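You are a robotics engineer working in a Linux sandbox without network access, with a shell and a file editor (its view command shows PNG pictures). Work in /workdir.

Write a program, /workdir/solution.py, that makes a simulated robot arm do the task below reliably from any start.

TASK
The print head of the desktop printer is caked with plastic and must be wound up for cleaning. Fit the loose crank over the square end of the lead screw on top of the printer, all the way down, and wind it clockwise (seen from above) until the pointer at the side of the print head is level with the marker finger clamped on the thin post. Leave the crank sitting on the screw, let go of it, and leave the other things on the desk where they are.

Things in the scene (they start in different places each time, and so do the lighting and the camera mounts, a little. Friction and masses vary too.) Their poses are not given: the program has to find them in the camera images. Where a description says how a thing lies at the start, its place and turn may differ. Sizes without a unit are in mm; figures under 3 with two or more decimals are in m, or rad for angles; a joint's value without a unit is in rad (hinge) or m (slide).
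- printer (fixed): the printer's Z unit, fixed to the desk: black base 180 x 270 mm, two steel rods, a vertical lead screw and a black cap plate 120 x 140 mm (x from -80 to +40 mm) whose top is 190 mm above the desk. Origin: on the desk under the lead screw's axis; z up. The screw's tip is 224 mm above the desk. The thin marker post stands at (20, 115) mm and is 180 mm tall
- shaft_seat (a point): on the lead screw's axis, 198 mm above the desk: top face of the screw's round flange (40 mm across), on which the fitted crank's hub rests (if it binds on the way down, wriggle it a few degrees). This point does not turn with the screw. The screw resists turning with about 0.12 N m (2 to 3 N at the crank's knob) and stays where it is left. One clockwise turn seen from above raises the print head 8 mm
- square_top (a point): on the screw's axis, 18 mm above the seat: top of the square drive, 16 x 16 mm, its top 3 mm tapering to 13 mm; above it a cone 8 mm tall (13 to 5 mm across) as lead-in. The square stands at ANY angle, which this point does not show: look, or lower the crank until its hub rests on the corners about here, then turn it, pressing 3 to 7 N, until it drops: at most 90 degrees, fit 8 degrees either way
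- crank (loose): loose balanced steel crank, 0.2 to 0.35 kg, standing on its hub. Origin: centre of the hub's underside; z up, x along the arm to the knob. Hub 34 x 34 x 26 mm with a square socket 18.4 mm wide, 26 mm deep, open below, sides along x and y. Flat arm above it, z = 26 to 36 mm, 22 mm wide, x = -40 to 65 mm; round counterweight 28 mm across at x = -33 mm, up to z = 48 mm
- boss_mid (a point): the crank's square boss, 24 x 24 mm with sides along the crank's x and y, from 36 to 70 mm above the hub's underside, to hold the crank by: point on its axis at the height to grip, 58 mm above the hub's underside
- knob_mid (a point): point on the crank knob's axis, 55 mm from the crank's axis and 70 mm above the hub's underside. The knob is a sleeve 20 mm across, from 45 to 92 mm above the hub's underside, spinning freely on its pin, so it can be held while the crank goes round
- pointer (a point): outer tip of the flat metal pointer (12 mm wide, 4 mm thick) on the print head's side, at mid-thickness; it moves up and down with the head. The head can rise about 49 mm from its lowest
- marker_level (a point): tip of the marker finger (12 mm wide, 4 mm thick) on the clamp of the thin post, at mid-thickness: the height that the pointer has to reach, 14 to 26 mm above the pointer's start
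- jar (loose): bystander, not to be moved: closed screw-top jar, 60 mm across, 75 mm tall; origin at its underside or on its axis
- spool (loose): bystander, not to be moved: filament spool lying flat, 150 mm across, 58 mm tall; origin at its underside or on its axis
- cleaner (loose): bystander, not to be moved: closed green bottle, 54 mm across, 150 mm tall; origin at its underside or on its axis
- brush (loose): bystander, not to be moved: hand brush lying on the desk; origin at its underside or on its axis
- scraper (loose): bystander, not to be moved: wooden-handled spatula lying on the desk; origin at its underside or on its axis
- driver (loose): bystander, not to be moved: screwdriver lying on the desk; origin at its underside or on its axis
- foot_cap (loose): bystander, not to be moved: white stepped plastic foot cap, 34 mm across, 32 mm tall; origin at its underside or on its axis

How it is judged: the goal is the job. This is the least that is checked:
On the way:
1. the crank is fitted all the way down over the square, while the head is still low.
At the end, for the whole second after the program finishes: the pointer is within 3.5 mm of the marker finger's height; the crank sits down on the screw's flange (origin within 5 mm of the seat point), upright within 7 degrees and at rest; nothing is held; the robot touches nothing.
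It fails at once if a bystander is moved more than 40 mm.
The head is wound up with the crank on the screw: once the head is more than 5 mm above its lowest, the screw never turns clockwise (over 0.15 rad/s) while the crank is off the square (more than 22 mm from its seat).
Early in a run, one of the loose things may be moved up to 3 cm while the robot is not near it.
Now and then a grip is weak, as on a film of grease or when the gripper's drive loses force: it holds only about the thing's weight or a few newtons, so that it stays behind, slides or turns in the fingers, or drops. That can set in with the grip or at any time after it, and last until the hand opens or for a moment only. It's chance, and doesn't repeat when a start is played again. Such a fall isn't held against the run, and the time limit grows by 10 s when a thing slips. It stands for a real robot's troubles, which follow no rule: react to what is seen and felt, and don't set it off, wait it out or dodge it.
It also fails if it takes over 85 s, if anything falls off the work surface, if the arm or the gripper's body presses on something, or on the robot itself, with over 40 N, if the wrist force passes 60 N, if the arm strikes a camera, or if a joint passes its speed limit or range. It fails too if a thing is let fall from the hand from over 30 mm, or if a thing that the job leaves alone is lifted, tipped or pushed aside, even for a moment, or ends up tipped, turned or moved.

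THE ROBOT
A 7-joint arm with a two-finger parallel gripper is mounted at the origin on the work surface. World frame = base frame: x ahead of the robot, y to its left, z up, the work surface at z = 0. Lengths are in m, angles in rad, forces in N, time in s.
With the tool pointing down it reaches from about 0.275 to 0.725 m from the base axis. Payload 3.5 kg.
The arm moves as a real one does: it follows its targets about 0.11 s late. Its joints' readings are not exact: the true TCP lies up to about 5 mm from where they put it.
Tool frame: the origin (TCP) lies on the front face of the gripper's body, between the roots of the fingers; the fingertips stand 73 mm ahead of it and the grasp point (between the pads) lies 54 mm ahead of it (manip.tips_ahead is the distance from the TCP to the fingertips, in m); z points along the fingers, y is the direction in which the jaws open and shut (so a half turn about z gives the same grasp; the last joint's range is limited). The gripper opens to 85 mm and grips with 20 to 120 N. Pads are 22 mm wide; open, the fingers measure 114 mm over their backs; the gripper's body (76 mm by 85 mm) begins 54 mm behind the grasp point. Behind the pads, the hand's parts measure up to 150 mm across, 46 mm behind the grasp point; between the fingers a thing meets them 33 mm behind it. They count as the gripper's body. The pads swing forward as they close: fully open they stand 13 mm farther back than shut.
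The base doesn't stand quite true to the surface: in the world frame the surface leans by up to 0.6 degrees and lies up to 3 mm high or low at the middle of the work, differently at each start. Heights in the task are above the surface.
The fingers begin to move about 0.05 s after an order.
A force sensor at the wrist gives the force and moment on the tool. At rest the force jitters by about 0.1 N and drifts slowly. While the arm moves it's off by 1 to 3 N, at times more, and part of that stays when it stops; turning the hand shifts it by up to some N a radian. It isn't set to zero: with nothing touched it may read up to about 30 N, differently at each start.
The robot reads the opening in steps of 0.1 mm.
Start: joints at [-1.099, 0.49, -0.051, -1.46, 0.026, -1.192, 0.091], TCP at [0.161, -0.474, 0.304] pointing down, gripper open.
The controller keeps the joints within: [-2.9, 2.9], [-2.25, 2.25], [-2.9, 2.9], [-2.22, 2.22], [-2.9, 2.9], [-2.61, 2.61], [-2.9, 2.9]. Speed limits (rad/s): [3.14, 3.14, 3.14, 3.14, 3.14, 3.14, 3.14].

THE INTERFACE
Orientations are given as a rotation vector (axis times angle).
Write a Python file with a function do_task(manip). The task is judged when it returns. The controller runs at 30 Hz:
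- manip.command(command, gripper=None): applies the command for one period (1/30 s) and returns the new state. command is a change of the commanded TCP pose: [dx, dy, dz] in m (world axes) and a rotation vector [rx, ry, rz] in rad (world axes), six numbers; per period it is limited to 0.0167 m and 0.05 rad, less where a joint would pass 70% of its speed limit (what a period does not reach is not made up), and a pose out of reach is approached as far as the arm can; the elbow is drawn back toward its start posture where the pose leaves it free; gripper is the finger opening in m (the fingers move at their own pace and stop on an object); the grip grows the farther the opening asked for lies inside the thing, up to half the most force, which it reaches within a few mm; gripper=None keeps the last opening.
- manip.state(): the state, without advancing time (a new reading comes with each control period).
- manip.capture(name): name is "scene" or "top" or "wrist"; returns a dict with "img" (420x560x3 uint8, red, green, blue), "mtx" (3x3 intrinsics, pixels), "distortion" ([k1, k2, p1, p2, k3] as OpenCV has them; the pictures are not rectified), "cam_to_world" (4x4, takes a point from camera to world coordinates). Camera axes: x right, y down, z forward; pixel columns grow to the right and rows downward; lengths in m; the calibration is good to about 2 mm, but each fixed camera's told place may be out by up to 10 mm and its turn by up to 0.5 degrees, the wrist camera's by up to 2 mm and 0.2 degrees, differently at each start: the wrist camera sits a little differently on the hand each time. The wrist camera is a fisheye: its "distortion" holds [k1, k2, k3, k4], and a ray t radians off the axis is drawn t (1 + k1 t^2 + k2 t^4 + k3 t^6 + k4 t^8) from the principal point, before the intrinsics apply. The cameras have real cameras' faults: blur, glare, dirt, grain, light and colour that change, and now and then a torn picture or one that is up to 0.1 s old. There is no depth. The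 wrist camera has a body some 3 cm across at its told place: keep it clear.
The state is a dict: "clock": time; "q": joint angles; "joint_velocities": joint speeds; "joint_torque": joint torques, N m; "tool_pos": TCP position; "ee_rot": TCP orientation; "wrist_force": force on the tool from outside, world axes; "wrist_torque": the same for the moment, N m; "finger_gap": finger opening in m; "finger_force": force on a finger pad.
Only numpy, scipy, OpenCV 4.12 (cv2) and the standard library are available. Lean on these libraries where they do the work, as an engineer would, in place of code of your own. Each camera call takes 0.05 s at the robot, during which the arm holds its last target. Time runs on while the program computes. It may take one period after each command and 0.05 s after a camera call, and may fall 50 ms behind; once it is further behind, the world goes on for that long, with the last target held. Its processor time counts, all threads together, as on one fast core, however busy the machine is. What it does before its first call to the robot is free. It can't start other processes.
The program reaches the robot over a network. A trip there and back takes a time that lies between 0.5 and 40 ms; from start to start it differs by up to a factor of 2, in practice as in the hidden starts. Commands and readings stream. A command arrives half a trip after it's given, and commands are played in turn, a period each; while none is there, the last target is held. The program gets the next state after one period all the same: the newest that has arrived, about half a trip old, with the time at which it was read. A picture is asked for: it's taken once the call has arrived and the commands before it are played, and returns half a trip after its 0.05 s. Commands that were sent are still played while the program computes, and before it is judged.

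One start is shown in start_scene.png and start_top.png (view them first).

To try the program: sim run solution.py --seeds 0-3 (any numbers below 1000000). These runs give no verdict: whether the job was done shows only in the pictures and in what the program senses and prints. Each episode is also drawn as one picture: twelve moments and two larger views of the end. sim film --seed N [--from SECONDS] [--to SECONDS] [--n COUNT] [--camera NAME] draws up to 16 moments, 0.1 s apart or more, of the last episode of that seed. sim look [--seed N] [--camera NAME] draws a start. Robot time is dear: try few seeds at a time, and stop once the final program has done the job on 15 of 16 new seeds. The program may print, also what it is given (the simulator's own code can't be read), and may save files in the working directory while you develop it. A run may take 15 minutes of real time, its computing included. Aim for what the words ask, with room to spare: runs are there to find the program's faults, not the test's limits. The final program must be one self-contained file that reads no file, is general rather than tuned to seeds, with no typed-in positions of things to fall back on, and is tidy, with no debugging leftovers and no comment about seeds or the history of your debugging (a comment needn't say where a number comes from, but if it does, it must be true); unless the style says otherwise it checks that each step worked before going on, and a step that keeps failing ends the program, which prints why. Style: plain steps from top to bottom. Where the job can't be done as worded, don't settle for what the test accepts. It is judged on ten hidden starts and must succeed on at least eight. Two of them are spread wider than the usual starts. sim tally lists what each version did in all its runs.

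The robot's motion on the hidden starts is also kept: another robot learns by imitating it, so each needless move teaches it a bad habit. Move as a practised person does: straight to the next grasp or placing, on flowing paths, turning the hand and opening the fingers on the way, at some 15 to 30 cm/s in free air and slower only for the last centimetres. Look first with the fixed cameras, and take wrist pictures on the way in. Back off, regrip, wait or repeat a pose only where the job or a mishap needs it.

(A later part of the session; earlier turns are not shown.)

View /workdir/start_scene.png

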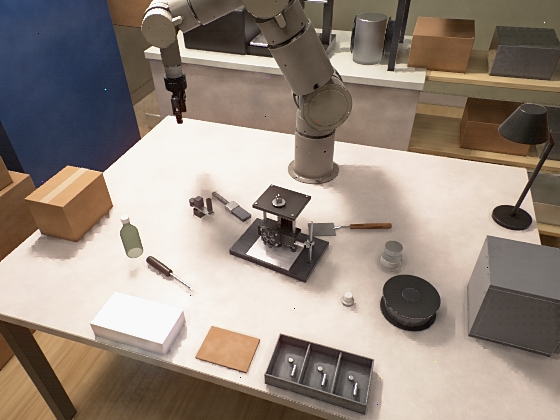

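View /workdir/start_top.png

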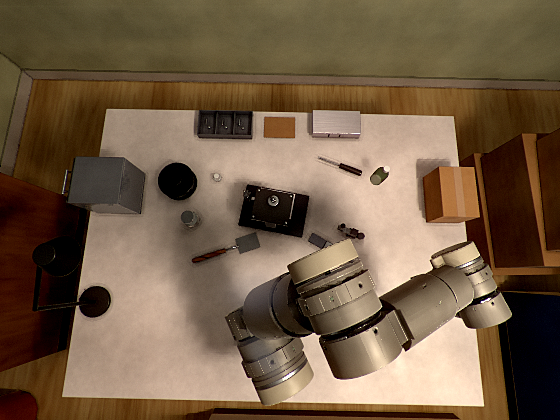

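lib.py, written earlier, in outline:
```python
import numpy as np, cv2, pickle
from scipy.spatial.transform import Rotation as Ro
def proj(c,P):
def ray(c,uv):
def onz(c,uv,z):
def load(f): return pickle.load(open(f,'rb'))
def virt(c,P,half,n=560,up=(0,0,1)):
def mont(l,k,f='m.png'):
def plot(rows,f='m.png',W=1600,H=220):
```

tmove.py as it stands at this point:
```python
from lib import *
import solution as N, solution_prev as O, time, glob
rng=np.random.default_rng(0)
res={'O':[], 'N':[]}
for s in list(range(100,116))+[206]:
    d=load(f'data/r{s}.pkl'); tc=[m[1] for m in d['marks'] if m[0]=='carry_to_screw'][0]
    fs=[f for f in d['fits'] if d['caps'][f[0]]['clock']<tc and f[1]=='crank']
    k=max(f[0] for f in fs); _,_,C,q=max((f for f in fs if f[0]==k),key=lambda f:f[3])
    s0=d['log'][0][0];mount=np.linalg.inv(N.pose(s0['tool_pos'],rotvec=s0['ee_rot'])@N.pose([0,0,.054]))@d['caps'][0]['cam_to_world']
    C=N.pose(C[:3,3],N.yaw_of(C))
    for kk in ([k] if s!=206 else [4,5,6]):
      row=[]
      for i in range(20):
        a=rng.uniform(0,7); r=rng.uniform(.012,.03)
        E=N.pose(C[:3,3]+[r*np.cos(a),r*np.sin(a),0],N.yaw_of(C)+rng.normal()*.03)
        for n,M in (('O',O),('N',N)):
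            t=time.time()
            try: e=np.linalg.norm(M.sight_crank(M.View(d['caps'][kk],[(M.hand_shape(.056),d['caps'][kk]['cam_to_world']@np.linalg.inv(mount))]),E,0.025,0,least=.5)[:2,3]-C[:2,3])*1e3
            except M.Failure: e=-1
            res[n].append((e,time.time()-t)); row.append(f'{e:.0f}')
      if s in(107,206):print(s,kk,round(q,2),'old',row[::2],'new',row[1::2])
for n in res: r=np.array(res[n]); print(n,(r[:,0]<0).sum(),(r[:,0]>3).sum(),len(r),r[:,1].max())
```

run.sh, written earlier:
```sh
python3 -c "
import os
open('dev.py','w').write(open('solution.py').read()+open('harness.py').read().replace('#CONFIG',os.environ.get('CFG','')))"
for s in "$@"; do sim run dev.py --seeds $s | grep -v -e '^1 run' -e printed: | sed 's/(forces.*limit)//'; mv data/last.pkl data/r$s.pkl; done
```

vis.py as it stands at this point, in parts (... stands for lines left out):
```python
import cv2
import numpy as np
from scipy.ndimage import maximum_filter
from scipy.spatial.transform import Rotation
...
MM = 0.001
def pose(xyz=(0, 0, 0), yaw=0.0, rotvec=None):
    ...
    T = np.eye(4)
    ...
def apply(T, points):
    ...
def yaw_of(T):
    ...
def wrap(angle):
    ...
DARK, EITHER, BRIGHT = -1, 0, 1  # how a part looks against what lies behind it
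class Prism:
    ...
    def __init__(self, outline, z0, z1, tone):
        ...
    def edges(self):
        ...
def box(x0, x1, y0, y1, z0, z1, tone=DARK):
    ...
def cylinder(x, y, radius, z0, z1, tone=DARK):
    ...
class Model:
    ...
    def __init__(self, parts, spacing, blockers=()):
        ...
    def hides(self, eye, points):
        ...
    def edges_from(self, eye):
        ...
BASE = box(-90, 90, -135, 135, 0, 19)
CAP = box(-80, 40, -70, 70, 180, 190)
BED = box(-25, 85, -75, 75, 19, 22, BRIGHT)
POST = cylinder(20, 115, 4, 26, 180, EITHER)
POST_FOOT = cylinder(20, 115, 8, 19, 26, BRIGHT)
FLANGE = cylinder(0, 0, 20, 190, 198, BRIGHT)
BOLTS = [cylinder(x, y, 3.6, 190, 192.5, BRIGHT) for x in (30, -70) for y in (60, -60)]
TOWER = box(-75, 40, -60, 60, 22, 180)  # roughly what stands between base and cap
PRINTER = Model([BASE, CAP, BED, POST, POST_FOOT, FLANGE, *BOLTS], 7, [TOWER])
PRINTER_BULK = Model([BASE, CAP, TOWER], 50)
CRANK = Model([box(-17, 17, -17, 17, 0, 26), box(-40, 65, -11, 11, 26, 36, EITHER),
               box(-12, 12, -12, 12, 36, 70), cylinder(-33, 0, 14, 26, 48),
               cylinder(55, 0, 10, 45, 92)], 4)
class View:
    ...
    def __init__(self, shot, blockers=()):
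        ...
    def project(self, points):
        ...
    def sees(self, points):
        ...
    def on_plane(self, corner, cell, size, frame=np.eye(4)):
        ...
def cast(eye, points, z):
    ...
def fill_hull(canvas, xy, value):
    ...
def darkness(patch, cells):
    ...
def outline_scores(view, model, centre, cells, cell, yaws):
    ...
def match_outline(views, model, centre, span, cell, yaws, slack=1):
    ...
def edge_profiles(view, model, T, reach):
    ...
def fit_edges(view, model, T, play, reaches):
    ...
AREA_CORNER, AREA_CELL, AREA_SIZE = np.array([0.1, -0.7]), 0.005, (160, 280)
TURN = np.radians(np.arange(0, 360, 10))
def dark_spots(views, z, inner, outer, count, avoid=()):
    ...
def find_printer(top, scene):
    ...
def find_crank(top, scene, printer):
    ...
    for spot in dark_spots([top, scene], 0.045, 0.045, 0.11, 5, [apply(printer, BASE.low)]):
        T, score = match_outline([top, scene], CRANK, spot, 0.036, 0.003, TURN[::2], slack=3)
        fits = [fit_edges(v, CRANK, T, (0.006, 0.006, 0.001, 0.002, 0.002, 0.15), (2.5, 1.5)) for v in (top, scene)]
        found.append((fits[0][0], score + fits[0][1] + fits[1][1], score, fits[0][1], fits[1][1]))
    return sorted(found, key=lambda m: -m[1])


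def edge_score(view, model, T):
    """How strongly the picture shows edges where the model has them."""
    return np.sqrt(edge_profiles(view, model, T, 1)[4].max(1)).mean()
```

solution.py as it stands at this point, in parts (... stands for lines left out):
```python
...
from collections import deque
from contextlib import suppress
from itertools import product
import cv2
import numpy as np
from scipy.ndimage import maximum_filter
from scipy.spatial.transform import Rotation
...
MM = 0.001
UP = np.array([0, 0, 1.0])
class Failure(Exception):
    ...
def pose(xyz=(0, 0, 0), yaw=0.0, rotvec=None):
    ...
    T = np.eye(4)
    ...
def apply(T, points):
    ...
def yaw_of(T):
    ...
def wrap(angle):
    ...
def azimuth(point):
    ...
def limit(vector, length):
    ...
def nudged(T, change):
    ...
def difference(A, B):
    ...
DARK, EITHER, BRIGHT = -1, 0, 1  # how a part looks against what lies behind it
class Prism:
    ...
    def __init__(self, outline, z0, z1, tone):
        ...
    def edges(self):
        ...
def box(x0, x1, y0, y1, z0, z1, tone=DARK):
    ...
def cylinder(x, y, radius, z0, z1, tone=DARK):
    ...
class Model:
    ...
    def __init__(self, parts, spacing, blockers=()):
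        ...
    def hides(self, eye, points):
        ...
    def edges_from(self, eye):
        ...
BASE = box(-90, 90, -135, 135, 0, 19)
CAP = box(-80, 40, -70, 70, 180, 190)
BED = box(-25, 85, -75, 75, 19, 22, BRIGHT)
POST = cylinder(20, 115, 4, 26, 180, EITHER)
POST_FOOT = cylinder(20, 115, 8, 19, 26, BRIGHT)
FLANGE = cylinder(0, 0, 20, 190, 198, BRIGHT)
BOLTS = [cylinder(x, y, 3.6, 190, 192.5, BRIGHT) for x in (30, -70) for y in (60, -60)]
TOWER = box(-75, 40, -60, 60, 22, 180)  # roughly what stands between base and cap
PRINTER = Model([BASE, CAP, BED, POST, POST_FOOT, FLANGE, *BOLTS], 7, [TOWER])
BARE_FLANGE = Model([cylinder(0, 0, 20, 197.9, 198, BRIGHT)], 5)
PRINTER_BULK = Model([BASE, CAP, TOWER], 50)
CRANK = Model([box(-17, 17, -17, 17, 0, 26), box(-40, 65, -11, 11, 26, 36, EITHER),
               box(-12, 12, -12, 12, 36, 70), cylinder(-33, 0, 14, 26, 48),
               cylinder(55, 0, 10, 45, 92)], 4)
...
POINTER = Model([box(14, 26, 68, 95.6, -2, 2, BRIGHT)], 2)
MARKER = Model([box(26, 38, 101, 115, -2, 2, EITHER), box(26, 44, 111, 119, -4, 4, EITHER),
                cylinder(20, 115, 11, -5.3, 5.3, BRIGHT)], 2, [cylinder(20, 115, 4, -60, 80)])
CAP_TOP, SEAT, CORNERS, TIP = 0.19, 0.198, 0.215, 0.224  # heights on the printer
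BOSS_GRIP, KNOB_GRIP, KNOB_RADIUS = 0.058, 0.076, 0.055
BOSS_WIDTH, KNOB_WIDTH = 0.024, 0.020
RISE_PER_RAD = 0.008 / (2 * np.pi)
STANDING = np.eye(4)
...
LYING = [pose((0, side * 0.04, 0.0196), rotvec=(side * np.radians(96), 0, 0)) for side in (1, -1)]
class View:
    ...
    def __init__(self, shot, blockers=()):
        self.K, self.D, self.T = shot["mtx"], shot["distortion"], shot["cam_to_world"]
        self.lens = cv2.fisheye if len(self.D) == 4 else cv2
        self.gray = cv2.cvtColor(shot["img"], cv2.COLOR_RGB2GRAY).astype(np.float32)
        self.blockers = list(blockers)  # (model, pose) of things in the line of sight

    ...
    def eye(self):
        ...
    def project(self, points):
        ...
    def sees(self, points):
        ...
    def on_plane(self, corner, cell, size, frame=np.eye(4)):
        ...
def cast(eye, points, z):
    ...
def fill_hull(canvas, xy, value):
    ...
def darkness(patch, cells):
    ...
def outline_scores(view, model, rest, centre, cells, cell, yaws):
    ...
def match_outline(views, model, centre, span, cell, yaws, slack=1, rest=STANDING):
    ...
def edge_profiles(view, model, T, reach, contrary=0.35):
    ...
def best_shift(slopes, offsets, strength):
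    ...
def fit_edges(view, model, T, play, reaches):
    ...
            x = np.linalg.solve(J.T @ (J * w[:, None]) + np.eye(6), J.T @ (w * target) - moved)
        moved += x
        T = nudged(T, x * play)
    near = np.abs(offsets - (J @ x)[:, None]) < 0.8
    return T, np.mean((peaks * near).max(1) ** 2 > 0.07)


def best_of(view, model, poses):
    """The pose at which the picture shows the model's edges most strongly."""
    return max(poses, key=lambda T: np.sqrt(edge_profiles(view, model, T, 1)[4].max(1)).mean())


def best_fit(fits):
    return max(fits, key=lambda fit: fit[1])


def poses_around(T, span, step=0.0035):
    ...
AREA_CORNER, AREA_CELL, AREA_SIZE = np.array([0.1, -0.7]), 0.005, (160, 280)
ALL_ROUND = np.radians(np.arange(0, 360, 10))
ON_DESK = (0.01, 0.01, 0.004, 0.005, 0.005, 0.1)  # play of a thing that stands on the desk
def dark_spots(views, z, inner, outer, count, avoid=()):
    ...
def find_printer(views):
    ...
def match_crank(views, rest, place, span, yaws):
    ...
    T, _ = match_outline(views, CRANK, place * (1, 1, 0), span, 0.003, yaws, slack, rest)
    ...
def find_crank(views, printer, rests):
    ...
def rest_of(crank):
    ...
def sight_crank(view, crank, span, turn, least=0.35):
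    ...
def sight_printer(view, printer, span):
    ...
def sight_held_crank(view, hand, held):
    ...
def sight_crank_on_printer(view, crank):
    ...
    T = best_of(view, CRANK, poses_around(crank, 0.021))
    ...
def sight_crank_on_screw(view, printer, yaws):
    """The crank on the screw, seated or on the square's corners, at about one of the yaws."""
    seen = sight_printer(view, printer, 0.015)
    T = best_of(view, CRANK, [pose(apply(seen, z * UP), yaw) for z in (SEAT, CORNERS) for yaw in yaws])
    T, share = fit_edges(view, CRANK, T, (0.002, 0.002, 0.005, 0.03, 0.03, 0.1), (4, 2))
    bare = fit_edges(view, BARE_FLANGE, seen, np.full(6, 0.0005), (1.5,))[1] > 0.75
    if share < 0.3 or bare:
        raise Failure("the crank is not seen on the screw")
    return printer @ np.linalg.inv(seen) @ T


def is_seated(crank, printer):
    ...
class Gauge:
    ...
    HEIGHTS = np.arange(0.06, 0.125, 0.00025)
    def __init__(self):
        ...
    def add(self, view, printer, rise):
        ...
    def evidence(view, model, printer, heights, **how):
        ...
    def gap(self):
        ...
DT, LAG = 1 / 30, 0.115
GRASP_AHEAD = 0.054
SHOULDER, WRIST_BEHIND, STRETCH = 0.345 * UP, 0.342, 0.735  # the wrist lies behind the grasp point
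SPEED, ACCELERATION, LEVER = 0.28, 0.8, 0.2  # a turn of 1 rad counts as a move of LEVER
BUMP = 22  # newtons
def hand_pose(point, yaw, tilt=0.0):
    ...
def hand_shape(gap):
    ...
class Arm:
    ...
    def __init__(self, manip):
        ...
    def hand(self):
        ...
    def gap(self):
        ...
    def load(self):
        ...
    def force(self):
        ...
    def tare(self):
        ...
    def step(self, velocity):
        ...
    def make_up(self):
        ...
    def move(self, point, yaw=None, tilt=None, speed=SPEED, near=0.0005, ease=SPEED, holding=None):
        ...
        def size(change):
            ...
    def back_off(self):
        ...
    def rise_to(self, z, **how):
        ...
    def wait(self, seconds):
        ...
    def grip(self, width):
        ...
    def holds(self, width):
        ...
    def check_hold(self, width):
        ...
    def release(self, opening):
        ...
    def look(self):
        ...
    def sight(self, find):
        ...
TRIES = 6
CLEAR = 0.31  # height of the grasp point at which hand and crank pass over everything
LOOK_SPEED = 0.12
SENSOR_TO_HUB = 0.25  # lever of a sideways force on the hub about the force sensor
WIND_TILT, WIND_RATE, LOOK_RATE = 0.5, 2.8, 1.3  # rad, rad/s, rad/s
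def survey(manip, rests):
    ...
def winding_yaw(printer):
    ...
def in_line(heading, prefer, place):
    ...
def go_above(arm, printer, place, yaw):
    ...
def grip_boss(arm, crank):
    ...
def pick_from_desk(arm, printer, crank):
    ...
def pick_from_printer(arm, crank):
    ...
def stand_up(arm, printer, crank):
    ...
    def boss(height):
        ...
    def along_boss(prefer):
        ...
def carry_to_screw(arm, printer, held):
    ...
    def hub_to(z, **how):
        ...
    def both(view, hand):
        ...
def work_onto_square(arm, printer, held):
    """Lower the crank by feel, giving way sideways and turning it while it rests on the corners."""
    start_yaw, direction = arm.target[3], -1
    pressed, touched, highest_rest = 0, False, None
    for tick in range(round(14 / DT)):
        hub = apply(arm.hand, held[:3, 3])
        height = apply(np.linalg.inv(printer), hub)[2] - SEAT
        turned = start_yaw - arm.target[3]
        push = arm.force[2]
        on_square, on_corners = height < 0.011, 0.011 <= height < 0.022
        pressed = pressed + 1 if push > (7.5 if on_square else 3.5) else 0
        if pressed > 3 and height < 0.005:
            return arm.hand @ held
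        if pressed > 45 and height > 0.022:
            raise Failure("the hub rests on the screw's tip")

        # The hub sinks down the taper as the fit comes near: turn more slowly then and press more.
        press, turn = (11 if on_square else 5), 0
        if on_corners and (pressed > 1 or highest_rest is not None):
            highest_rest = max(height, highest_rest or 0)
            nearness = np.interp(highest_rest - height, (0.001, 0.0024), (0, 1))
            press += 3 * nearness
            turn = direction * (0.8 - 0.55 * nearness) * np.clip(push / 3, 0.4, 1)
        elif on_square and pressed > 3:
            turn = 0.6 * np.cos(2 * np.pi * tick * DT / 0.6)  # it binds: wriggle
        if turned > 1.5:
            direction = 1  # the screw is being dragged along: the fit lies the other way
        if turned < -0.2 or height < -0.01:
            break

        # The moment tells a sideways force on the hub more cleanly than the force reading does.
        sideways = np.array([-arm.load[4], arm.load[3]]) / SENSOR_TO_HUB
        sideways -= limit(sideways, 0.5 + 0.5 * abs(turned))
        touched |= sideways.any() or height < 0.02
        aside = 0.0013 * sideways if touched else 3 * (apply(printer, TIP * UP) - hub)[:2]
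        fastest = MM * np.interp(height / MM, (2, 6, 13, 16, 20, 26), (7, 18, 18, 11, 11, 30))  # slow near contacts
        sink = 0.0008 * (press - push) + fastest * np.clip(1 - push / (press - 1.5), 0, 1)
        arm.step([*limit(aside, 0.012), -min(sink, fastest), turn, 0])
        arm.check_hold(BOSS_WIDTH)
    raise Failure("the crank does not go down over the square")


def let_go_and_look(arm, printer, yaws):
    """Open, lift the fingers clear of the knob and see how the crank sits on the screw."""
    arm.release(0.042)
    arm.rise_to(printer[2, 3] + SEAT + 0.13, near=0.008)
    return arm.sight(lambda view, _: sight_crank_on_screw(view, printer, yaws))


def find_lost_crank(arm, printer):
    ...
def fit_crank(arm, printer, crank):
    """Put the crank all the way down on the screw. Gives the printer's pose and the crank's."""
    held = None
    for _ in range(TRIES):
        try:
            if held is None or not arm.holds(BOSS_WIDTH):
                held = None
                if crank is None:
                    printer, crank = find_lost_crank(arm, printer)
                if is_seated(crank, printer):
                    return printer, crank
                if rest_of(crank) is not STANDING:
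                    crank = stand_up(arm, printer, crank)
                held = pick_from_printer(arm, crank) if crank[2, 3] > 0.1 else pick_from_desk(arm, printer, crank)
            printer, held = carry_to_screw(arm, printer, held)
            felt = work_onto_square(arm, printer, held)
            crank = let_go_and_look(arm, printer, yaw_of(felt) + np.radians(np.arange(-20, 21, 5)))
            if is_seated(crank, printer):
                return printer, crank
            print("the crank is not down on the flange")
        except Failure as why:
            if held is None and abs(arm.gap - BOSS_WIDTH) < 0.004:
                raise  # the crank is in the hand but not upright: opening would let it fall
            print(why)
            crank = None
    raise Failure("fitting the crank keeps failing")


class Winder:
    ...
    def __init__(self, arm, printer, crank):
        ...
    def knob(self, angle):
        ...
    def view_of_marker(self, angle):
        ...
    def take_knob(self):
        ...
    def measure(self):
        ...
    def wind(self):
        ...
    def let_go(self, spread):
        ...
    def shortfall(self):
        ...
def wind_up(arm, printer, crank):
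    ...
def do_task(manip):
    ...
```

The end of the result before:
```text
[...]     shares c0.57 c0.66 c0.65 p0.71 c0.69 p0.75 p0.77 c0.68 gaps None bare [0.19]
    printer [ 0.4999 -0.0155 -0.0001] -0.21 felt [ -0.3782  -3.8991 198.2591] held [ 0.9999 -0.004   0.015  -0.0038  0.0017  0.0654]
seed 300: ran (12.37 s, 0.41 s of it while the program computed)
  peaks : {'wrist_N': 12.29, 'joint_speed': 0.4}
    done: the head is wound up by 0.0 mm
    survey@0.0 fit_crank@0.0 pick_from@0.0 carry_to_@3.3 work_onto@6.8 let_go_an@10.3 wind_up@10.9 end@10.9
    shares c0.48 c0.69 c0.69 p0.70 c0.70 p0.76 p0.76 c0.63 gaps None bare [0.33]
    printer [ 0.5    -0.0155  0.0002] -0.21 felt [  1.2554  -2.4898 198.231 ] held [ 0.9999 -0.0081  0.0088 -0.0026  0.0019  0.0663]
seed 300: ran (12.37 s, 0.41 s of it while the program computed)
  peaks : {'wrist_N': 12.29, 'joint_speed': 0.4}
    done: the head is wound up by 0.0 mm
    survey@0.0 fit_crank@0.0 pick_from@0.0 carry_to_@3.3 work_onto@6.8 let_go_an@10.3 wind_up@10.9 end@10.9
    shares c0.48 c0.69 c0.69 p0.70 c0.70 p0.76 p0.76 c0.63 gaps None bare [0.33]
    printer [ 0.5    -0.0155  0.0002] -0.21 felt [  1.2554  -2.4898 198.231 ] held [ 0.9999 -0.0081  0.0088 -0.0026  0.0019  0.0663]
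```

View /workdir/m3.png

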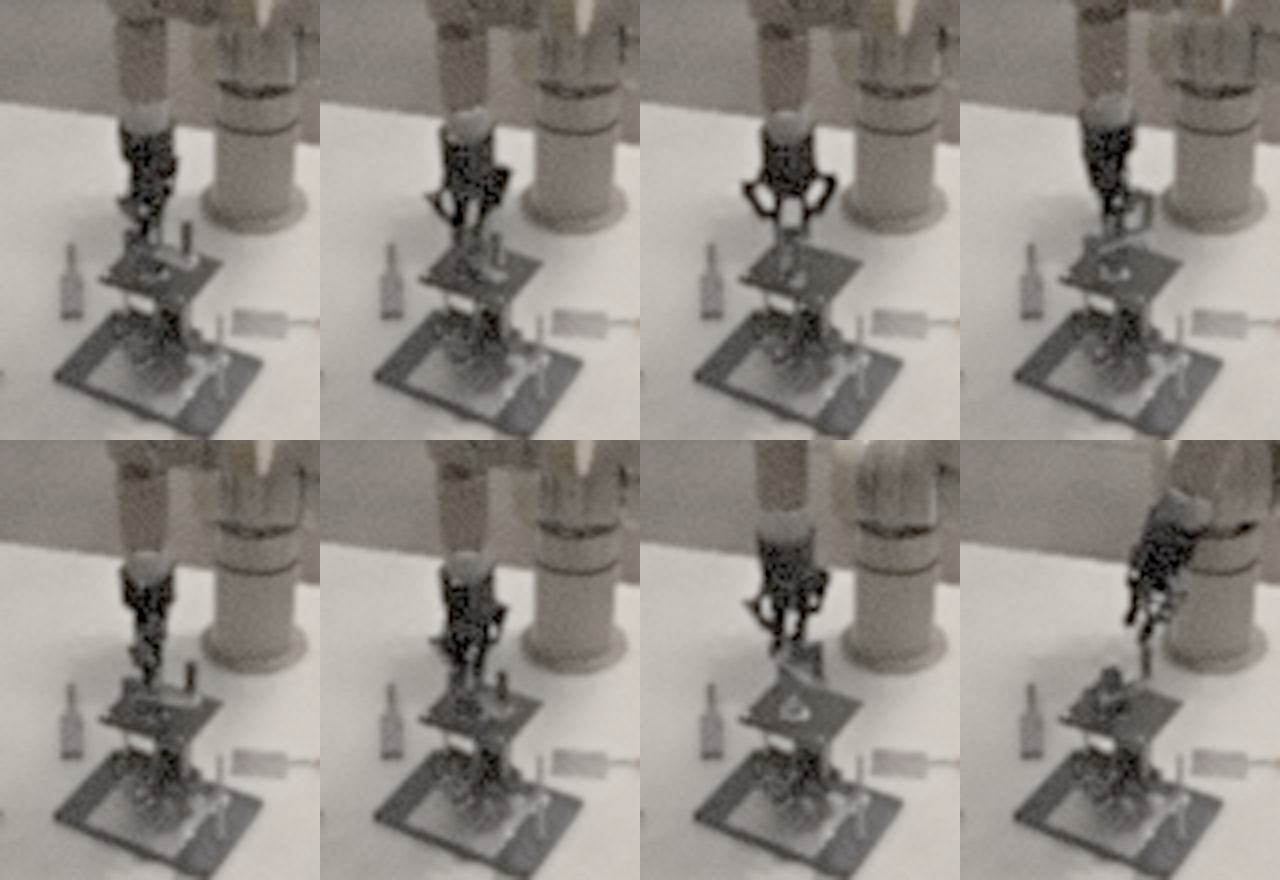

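```bash
cd /workdir && for s in 306 305 300; do CFG="
TRUTH=False
def work_onto_square(arm,printer,held):
    while arm.force[2]<4: arm.step([0,0,-.012,0,0])
    print('rest',(np.linalg.inv(printer)@arm.hand@held)[:3,3]); G['felt']=arm.hand@held
    arm.release(.042); arm.rise_to(printer[2,3]+SEAT+.13,near=.008); arm.look(); arm.wait(.25); arm.look()
    REC['corner']=(printer,G['felt']); raise KeyboardInterrupt
_t=do_task
def do_task(m):
    try:_t(m)
    except KeyboardInterrupt: pass
" ; cp data/r$s.pkl data/keep.pkl; CFG="$CFG" bash run.sh $s | grep -v drawn; mv data/r$s.pkl data/corner$s.pkl; mv data/keep.pkl data/r$s.pkl; done; rm data/r300_*
```

```text
seed 306: ran (13.54 s, 0.72 s of it while the program computed)
  peaks : {'wrist_N': 12.99, 'joint_speed': 0.43}
    rest [-0.0008 -0.0019  0.1983]
    survey@0.0 fit_crank@0.0 pick_from@0.0 carry_to_@3.9 work_onto@8.1 end@12.1
    shares c0.48 c0.71 c0.26 p0.69 c0.26 p0.77 gaps None bare None
seed 305: ran (12.73 s, 1.69 s of it while the program computed)
  peaks : {'wrist_N': 5.8, 'joint_speed': 0.29}
    the wrist camera does not see the crank where expected; looking again
    rest [ 0.0004 -0.0007  0.2159]
    survey@0.0 fit_crank@0.0 pick_from@0.0 carry_to_@5.3 work_onto@8.9 end@11.2
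    shares c0.43 c0.59 c0.50 c0.39 p0.74 c0.58 p0.74 gaps None bare None
seed 300: ran (10.9 s, 0.42 s of it while the program computed)
  peaks : {'wrist_N': 7.21, 'joint_speed': 0.4}
    rest [-0.0003 -0.0008  0.2148]
    survey@0.0 fit_crank@0.0 pick_from@0.0 carry_to_@3.3 work_onto@6.8 end@9.4
    shares c0.56 c0.74 c0.65 p0.69 c0.74 p0.74 gaps None bare None
```

```bash
cd /workdir && cat > t5.py <<'E'
from lib import *
from solution import *
import glob
def run(name,d,k,P,yaw):
    H=lambda s:pose(s['tool_pos'],rotvec=s['ee_rot'])@pose([0,0,.054])
    mount=np.linalg.inv(H(d['log'][0][0]))@d['caps'][0]['cam_to_world'];c=d['caps'][k];o=[]
    for haze in (0,1):
        v=View(c,[(hand_shape(.042),c['cam_to_world']@np.linalg.inv(mount))])
        b=np.percentile(v.gray[100:380:4,180:380:4],2)
        if haze: v.gray=np.maximum(v.gray-.8*b,0)
        seen=sight_printer(v,P,.015);yaws=yaw+np.radians(np.arange(-20,21,5));r=[]
        for z in (SEAT,CORNERS):
            T=best_of(v,CRANK,[pose(apply(seen,z*UP),y) for y in yaws]);T,q=fit_edges(v,CRANK,T,(.0015,.0015,.001,.015,.015,.1),(3,2))
            r+=[q,np.sqrt(edge_profiles(v,CRANK,T,1)[4].max(1)).mean(),(apply(np.linalg.inv(seen),T[:3,3])[2]-z)*1e3]
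        o.append('seat %.2f %.3f %+.1f corn %.2f %.3f %+.1f'%tuple(r)+f' ratio {r[4]/r[1]:.2f}')
    print(name,k,f'b{b:.0f}',*o,sep=' | ')
for f in sorted(glob.glob('data/r[13]??.pkl')):
    if '302' in f: continue
    d=load(f);M=d['marks']
    for i,m in enumerate(M):
        if m[0]!='let_go_and_look':continue
        t1=M[i+1][1] if i+1<len(M) else 99
        for k in sorted({x[0] for x in d['fits'] if m[1]<d['caps'][x[0]]['clock']<=t1+.1 and x[1]=='crank'}):
            B=lambda n:max((x for x in d['fits'] if x[0]==k and x[1]==n),key=lambda x:x[3])[2]
            run(f[5:9],d,k,B('printer'),yaw_of(B('crank')))
for s in (306,305,300):
    d=load(f'data/corner{s}.pkl');n=len(d['caps'])
    for k in (n-2,n-1): run(f'C{s}',d,k,d['corner'][0],yaw_of(d['corner'][1]))
E
python3 t5.py
```

```text
r100 | 9 | b6 | seat 0.52 0.437 +0.0 corn 0.46 0.410 -0.0 ratio 0.94 | seat 0.56 0.449 +0.0 corn 0.46 0.422 -0.0 ratio 0.94
r100 | 14 | b10 | seat 0.46 0.368 -0.0 corn 0.43 0.332 +0.0 ratio 0.90 | seat 0.45 0.385 +0.1 corn 0.48 0.345 -0.0 ratio 0.90
r101 | 7 | b2 | seat 0.68 0.563 +0.1 corn 0.48 0.466 -0.0 ratio 0.83 | seat 0.68 0.571 +0.1 corn 0.48 0.472 -0.0 ratio 0.83
r101 | 12 | b3 | seat 0.68 0.599 +0.1 corn 0.37 0.456 -0.1 ratio 0.76 | seat 0.69 0.608 +0.0 corn 0.37 0.461 -0.2 ratio 0.76
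r102 | 7 | b27 | seat 0.50 0.398 -0.1 corn 0.38 0.345 -0.0 ratio 0.86 | seat 0.63 0.492 -0.1 corn 0.47 0.422 -0.1 ratio 0.86
r102 | 12 | b28 | seat 0.61 0.555 +0.2 corn 0.48 0.504 +0.0 ratio 0.91 | seat 0.68 0.646 +0.3 corn 0.53 0.585 +0.0 ratio 0.91
r103 | 7 | b18 | seat 0.64 0.519 +0.1 corn 0.44 0.455 +0.0 ratio 0.88 | seat 0.67 0.569 +0.1 corn 0.50 0.500 +0.0 ratio 0.88
r103 | 12 | b22 | seat 0.55 0.485 +0.4 corn 0.33 0.400 -0.2 ratio 0.82 | seat 0.60 0.545 +0.4 corn 0.36 0.446 -0.2 ratio 0.82
r104 | 7 | b3 | seat 0.56 0.407 +0.2 corn 0.42 0.347 +0.0 ratio 0.85 | seat 0.57 0.413 +0.2 corn 0.42 0.352 +0.0 ratio 0.85
r104 | 12 | b5 | seat 0.57 0.576 +0.1 corn 0.51 0.559 +0.0 ratio 0.97 | seat 0.57 0.589 +0.1 corn 0.51 0.575 +0.1 ratio 0.98
r105 | 8 | b5 | seat 0.65 0.447 +0.0 corn 0.43 0.363 +0.0 ratio 0.81 | seat 0.71 0.461 +0.0 corn 0.44 0.375 +0.0 ratio 0.81
r105 | 13 | b9 | seat 0.44 0.523 +0.2 corn 0.37 0.390 -0.1 ratio 0.74 | seat 0.44 0.541 +0.3 corn 0.38 0.404 -0.2 ratio 0.75
r106 | 7 | b9 | seat 0.70 0.469 +0.0 corn 0.54 0.411 -0.1 ratio 0.87 | seat 0.72 0.502 -0.0 corn 0.55 0.439 -0.1 ratio 0.87
r106 | 12 | b7 | seat 0.64 0.679 +0.0 corn 0.63 0.564 -0.0 ratio 0.83 | seat 0.59 0.682 +0.0 corn 0.61 0.574 +0.0 ratio 0.84
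r107 | 7 | b12 | seat 0.65 0.615 +0.1 corn 0.52 0.530 -0.0 ratio 0.86 | seat 0.68 0.655 +0.1 corn 0.55 0.567 -0.1 ratio 0.86
r107 | 12 | b12 | seat 0.61 0.532 +0.1 corn 0.23 0.323 -0.1 ratio 0.61 | seat 0.65 0.577 -0.3 corn 0.25 0.342 -0.2 ratio 0.59
r108 | 7 | b4 | seat 0.64 0.497 +0.1 corn 0.39 0.418 -0.0 ratio 0.84 | seat 0.64 0.514 +0.0 corn 0.44 0.429 -0.0 ratio 0.83
r108 | 12 | b6 | seat 0.59 0.550 -0.4 corn 0.26 0.411 +0.1 ratio 0.75 | seat 0.61 0.565 -0.3 corn 0.27 0.423 +0.0 ratio 0.75
r109 | 7 | b7 | seat 0.72 0.584 +0.1 corn 0.57 0.507 -0.1 ratio 0.87 | seat 0.73 0.609 +0.1 corn 0.58 0.532 -0.0 ratio 0.87
r109 | 12 | b7 | seat 0.67 0.582 +0.1 corn 0.38 0.418 -0.4 ratio 0.72 | seat 0.70 0.602 +0.2 corn 0.38 0.430 -0.4 ratio 0.71
r110 | 7 | b19 | seat 0.63 0.497 -0.1 corn 0.46 0.429 +0.0 ratio 0.86 | seat 0.66 0.552 -0.1 corn 0.48 0.475 +0.0 ratio 0.86
r110 | 12 | b21 | seat 0.61 0.495 -0.2 corn 0.32 0.363 -0.2 ratio 0.73 | seat 0.62 0.545 -0.4 corn 0.33 0.398 -0.3 ratio 0.73
r111 | 7 | b4 | seat 0.78 0.543 +0.1 corn 0.53 0.444 -0.0 ratio 0.82 | seat 0.80 0.556 +0.1 corn 0.53 0.455 -0.0 ratio 0.82
r111 | 12 | b7 | seat 0.60 0.613 -1.0 corn 0.27 0.370 +0.2 ratio 0.60 | seat 0.61 0.632 -0.9 corn 0.27 0.381 +0.2 ratio 0.60
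r112 | 7 | b9 | seat 0.75 0.566 -0.3 corn 0.52 0.443 -0.0 ratio 0.78 | seat 0.72 0.607 -0.3 corn 0.52 0.471 -0.0 ratio 0.78
r112 | 12 | b12 | seat 0.58 0.559 -0.1 corn 0.29 0.401 -0.2 ratio 0.72 | seat 0.61 0.595 -0.0 corn 0.32 0.422 -0.2 ratio 0.71
r113 | 7 | b23 | seat 0.65 0.489 -0.0 corn 0.45 0.426 -0.0 ratio 0.87 | seat 0.71 0.568 -0.0 corn 0.54 0.496 -0.0 ratio 0.87
r113 | 12 | b18 | seat 0.51 0.527 +0.2 corn 0.25 0.327 -0.1 ratio 0.62 | seat 0.58 0.575 +0.3 corn 0.27 0.355 -0.1 ratio 0.62
r114 | 7 | b17 | seat 0.58 0.417 +0.0 corn 0.36 0.338 -0.0 ratio 0.81 | seat 0.69 0.488 +0.2 corn 0.43 0.398 -0.1 ratio 0.81
r114 | 12 | b16 | seat 0.67 0.568 +0.0 corn 0.28 0.414 -0.1 ratio 0.73 | seat 0.70 0.620 +0.1 corn 0.29 0.449 -0.1 ratio 0.72
r115 | 7 | b3 | seat 0.69 0.571 -0.2 corn 0.53 0.460 -0.1 ratio 0.81 | seat 0.69 0.579 -0.2 corn 0.50 0.462 -0.0 ratio 0.80
r115 | 12 | b6 | seat 0.55 0.558 +0.1 corn 0.20 0.320 +0.1 ratio 0.57 | seat 0.55 0.570 +0.0 corn 0.20 0.324 +0.2 ratio 0.57
r300 | 7 | b18 | seat 0.58 0.464 +0.2 corn 0.49 0.409 -0.0 ratio 0.88 | seat 0.61 0.513 +0.2 corn 0.48 0.467 -0.0 ratio 0.91
r305 | 8 | b30 | seat 0.32 0.302 -0.0 corn 0.37 0.286 -0.0 ratio 0.95 | seat 0.47 0.392 +0.0 corn 0.49 0.350 -0.0 ratio 0.89
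r305 | 13 | b32 | seat 0.30 0.358 +0.1 corn 0.15 0.276 +0.1 ratio 0.77 | seat 0.39 0.476 +0.2 corn 0.27 0.330 +0.2 ratio 0.69
r306 | 7 | b39 | seat 0.17 0.190 -0.0 corn 0.09 0.171 -0.0 ratio 0.90 | seat 0.27 0.233 -0.0 corn 0.15 0.210 +0.0 ratio 0.90
r306 | 8 | b40 | seat 0.21 0.217 -0.0 corn 0.11 0.180 +0.0 ratio 0.83 | seat 0.35 0.268 +0.0 corn 0.20 0.220 +0.0 ratio 0.82
r306 | 9 | b40 | seat 0.30 0.231 +0.0 corn 0.17 0.191 +0.0 ratio 0.83 | seat 0.41 0.289 +0.0 corn 0.26 0.237 +0.0 ratio 0.82
r306 | 15 | b44 | seat 0.45 0.378 -0.0 corn 0.26 0.287 +0.0 ratio 0.76 | seat 0.50 0.477 -0.0 corn 0.31 0.353 +0.0 ratio 0.74
C306 | 7 | b42 | seat 0.14 0.181 +0.0 corn 0.07 0.153 +0.0 ratio 0.85 | seat 0.25 0.233 -0.0 corn 0.14 0.193 +0.0 ratio 0.83
C306 | 8 | b40 | seat 0.22 0.221 -0.0 corn 0.13 0.181 +0.0 ratio 0.82 | seat 0.39 0.277 -0.0 corn 0.19 0.228 +0.0 ratio 0.82
C305 | 8 | b29 | seat 0.29 0.364 +0.1 corn 0.22 0.293 -0.0 ratio 0.80 | seat 0.55 0.433 +0.1 corn 0.31 0.351 -0.0 ratio 0.81
C305 | 9 | b29 | seat 0.58 0.441 -0.2 corn 0.24 0.319 -0.0 ratio 0.72 | seat 0.66 0.528 -0.4 corn 0.31 0.379 -0.0 ratio 0.72
C300 | 7 | b20 | seat 0.22 0.295 -0.0 corn 0.23 0.292 +0.0 ratio 0.99 | seat 0.25 0.336 -0.0 corn 0.24 0.330 +0.0 ratio 0.98
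C300 | 8 | b21 | seat 0.36 0.329 +0.0 corn 0.17 0.306 +0.1 ratio 0.93 | seat 0.40 0.376 -0.0 corn 0.20 0.349 +0.1 ratio 0.93
```

```bash
cd /workdir && cat > t6.py <<'E'
from lib import *
from solution import *
ims=[]
for s in (305,300):
    d=load(f'data/corner{s}.pkl');P,F=d['corner']
    for c in d['caps'][-4:-2]:
        if c['name']!='wrist':continue
        v=View(c);seen=sight_printer(v,P,.015)
        try: T=sight_crank_on_screw(v,P,yaw_of(F)+np.radians(np.arange(-20,21,5)));print(s,(np.linalg.inv(P)@T)[:3,2:].T,fit_edges(v,CRANK,seen@np.linalg.inv(P)@T,np.full(6,1e-4),(2,))[1])
        except Failure as e: print(e);T=F
        ims.append(overlay(c,[(CRANK,seen@np.linalg.inv(P)@T)],apply(T,[0,0,.04]),95,400))
    print([c['name'] for c in d['caps']])
mont(ims,4)
E
sed -i 's/\[-4:-2\]/[-2:]/' t6.py; python3 t6.py; sim film --seed 300 --from 7.6 --to 10 --n 8 --camera scene | tail -1
```

View /workdir/m.png

```text
the crank is not seen on the screw
305 [[0.0033 0.005  1.    ]
 [0.0004 0.     0.1966]] 0.44541484716157204
['wrist', 'top', 'scene', 'wrist', 'wrist', 'wrist', 'wrist', 'wrist', 'wrist', 'wrist']
the crank is not seen on the screw
300 [[0.0133 0.0275 0.9995]
 [0.0002 0.0019 0.1972]] 0.34831460674157305
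['wrist', 'top', 'scene', 'wrist', 'wrist', 'wrist', 'wrist', 'wrist', 'wrist']
picture: /workdir/pics/part_2_300.png
```

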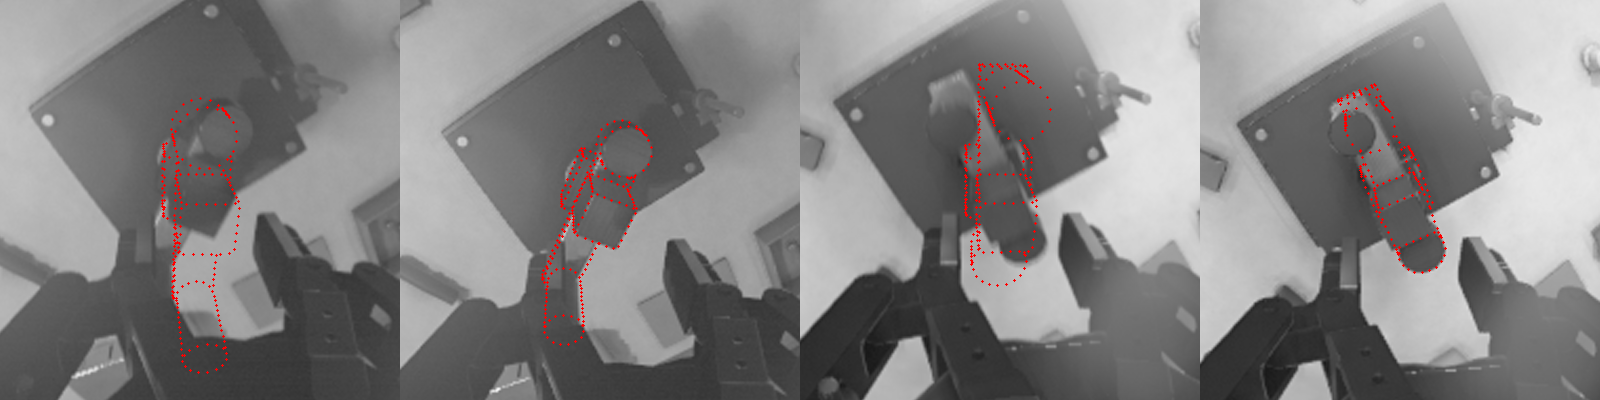

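```bash
cd /workdir && python3 - <<'E'
s=open('solution.py').read()
def sub(a,b):
    global s
    assert s.count(a)==1,a
    s=s.replace(a,b)
sub('''        self.blockers = list(blockers)  # (model''','''        if self.lens is cv2.fisheye:  # the black hand is always in view, so the darkest grey there is haze
            self.gray = np.maximum(self.gray - 0.8 * float(np.percentile(self.gray[100:380:4, 180:380:4], 2)), 0)
        self.blockers = list(blockers)  # (model''')
sub('''    T = best_of(view, CRANK, [pose(apply(seen, z * UP), yaw) for z in (SEAT, CORNERS) for yaw in yaws])
    T, share = fit_edges(view, CRANK, T, (0.002, 0.002, 0.005, 0.03, 0.03, 0.1), (4, 2))
''','''    starts = [best_of(view, CRANK, [pose(apply(seen, z * UP), yaw) for yaw in yaws]) for z in (SEAT, CORNERS)]
    fits = [fit_edges(view, CRANK, T, (0.0015, 0.0015, 0.001, 0.015, 0.015, 0.1), (3, 2)) for T in starts]
    T, share = max(fits, key=lambda fit: edge_score(view, CRANK, fit[0]))
''')
sub("if share < 0.3 or bare:","if share < 0.25 or bare:")
sub('''def best_of(view, model, poses):
    """The pose at which the picture shows the model's edges most strongly."""
    return max(poses, key=lambda T: np.sqrt(edge_profiles(view, model, T, 1)[4].max(1)).mean())
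''','''def edge_score(view, model, T):
    """How strongly the picture shows the model's edges at this pose."""
    return np.sqrt(edge_profiles(view, model, T, 1)[4].max(1)).mean()


def best_of(view, model, poses):
    return max(poses, key=lambda T: edge_score(view, model, T))
''')
sub('''    """Lower the crank by feel, giving way sideways and turning it while it rests on the corners."""''','''    """Lower the crank by feel as far as it will go, giving way sideways and turning it on the corners."""''')
sub("    pressed, touched, highest_rest = 0, False, None\n    for tick in range(","    pressed, wriggled, touched, highest_rest = 0, 0, False, 0\n    for _ in range(")
sub('''        on_square, on_corners = height < 0.011, 0.011 <= height < 0.022
''','''        sunk = highest_rest - height  # since it first rested on the corners
        on_square = height < 0.011 or sunk > 0.007
        on_corners = height < 0.022 and not on_square
''')
sub('''        if pressed > 3 and height < 0.005:
            return arm.hand @ held
''','''        if pressed > 3 and (height < 0.005 or sunk > 0.0135 or wriggled > 1.2) or turned < -0.2:
            break
        if height < -0.01:
            raise Failure("the hub has missed the screw")
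''')
sub('''(pressed > 1 or highest_rest is not None):
            highest_rest = max(height, highest_rest or 0)
            nearness = np.interp(highest_rest - height, (0.001, 0.0024), (0, 1))''','''(pressed > 1 or highest_rest):
            highest_rest = max(height, highest_rest)
            nearness = np.interp(sunk, (0.001, 0.0024), (0, 1))''')
sub('''        elif on_square and pressed > 3:
            turn = 0.6 * np.cos(2 * np.pi * tick * DT / 0.6)  # it binds: wriggle
''','''        elif on_square and (pressed > 3 or wriggled):
            turn = 0.6 * np.cos(2 * np.pi * wriggled / 0.6)  # it binds: wriggle
            wriggled += DT
''')
sub('''        if turned < -0.2 or height < -0.01:
            break
''','')
sub('''    raise Failure("the crank does not go down over the square")
''','''    return arm.hand @ held
''')
sub("np.arange(-20, 21, 5)","np.arange(-45, 46, 5)")
open('solution.py','w').write(s)
E
sed -n '/^def work_onto_square/,/^def let_go/p' solution.py; awk 'length>120' solution.py; python3 tmove.py | tail -2; bash run.sh 302 305 306 | grep -v drawn
```

```text
def work_onto_square(arm, printer, held):
    """Lower the crank by feel as far as it will go, giving way sideways and turning it on the corners."""
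    start_yaw, direction = arm.target[3], -1
    pressed, wriggled, touched, highest_rest = 0, 0, False, 0
    for _ in range(round(14 / DT)):
        hub = apply(arm.hand, held[:3, 3])
        height = apply(np.linalg.inv(printer), hub)[2] - SEAT
        turned = start_yaw - arm.target[3]
        push = arm.force[2]
        sunk = highest_rest - height  # since it first rested on the corners
        on_square = height < 0.011 or sunk > 0.007
        on_corners = height < 0.022 and not on_square
        pressed = pressed + 1 if push > (7.5 if on_square else 3.5) else 0
        if pressed > 3 and (height < 0.005 or sunk > 0.0135 or wriggled > 1.2) or turned < -0.2:
            break
        if height < -0.01:
            raise Failure("the hub has missed the screw")
        if pressed > 45 and height > 0.022:
            raise Failure("the hub rests on the screw's tip")

        # The hub sinks down the taper as the fit comes near: turn more slowly then and press more.
        press, turn = (11 if on_square else 5), 0
        if on_corners and (pressed > 1 or highest_rest):
            highest_rest = max(height, highest_rest)
            nearness = np.interp(sunk, (0.001, 0.0024), (0, 1))
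            press += 3 * nearness
            turn = direction * (0.8 - 0.55 * nearness) * np.clip(push / 3, 0.4, 1)
        elif on_square and (pressed > 3 or wriggled):
            turn = 0.6 * np.cos(2 * np.pi * wriggled / 0.6)  # it binds: wriggle
            wriggled += DT
        if turned > 1.5:
            direction = 1  # the screw is being dragged along: the fit lies the other way

        # The moment tells a sideways force on the hub more cleanly than the force reading does.
        sideways = np.array([-arm.load[4], arm.load[3]]) / SENSOR_TO_HUB
        sideways -= limit(sideways, 0.5 + 0.5 * abs(turned))
        touched |= sideways.any() or height < 0.02
        aside = 0.0013 * sideways if touched else 3 * (apply(printer, TIP * UP) - hub)[:2]
        fastest = MM * np.interp(height / MM, (2, 6, 13, 16, 20, 26), (7, 18, 18, 11, 11, 30))  # slow near contacts
        sink = 0.0008 * (press - push) + fastest * np.clip(1 - push / (press - 1.5), 0, 1)
        arm.step([*limit(aside, 0.012), -min(sink, fastest), turn, 0])
        arm.check_hold(BOSS_WIDTH)
    return arm.hand @ held


def let_go_and_look(arm, printer, yaws):
O 0 1 380 0.3417332172393799
N 0 2 380 0.34116268157958984
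seed 302: ran (27.08 s, 2.09 s of it while the program computed)
  peaks : {'wrist_N': 14.25, 'joint_speed': 0.66}
    done: the head is wound up by 21.5 mm
    survey@0.0 fit_crank@0.0 pick_from@0.0 carry_to_@5.2 work_onto@8.9 let_go_an@10.9 wind_up@11.5 let_go_an@20.6 end@21.1
    shares c0.65 c0.78 c0.58 p0.84 c0.68 p0.82 p0.71 c0.62 p0.80 p0.76 p0.78 p0.75 p0.74 c0.60 gaps [23.0, 23.3, 21.5, 21.5] bare [0.36, 0.65]
    printer [0.6816 0.0483 0.0014] 0.03 felt [ -0.6468  -1.4128 200.7626] held [0.9999 0.006  0.0114 0.0005 0.001  0.0591]
    CLOSE-UP pointer 101.5 marker 101.5 error +0.0
seed 305: ran (27.78 s, 1.13 s of it while the program computed)
  peaks : {'wrist_N': 13.41, 'joint_speed': 0.47}
    done: the head is wound up by 26.3 mm
    survey@0.0 fit_crank@0.0 pick_from@0.0 carry_to_@4.3 work_onto@7.6 let_go_an@9.9 wind_up@10.5 let_go_an@21.3 end@21.8
    shares c0.48 c0.56 c0.51 p0.75 c0.64 p0.76 p0.69 c0.45 p0.67 p0.70 p0.68 p0.67 p0.54 c0.49 gaps [27.3, 27.0, 26.3, 26.3] bare [0.31, 0.21]
    printer [ 0.5753 -0.0091 -0.0031] 0.03 felt [  1.1192  -0.7354 200.0709] held [-1.     -0.0029  0.0061  0.0009  0.0012  0.066 ]
    CLOSE-UP pointer 104.5 marker 103.8 error +0.8
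seed 306: ran (28.12 s, 1.02 s of it while the program computed)
  peaks : {'wrist_N': 11.82, 'joint_speed': 0.5}
    the crank is not seen on the screw; looking again
    done: the head is wound up by 25.5 mm
    survey@0.0 fit_crank@0.0 pick_from@0.0 carry_to_@3.9 work_onto@8.0 let_go_an@10.1 wind_up@11.1 let_go_an@21.6 end@22.2
    shares c0.48 c0.71 c0.42 p0.67 c0.36 p0.80 p0.72 c0.20 p0.76 c0.31 p0.63 p0.64 p0.63 p0.67 p0.62 c0.39 gaps [25.0, 25.5, 25.5, 25.5] bare [0.14, 0.25, 0.43]
    printer [0.601  0.0539 0.0028] 0.28 felt [ -0.7146  -1.1688 199.8597] held [-1.     -0.     -0.0002 -0.003   0.001   0.0589]
    CLOSE-UP pointer 104.3 marker 104.5 error -0.2
```

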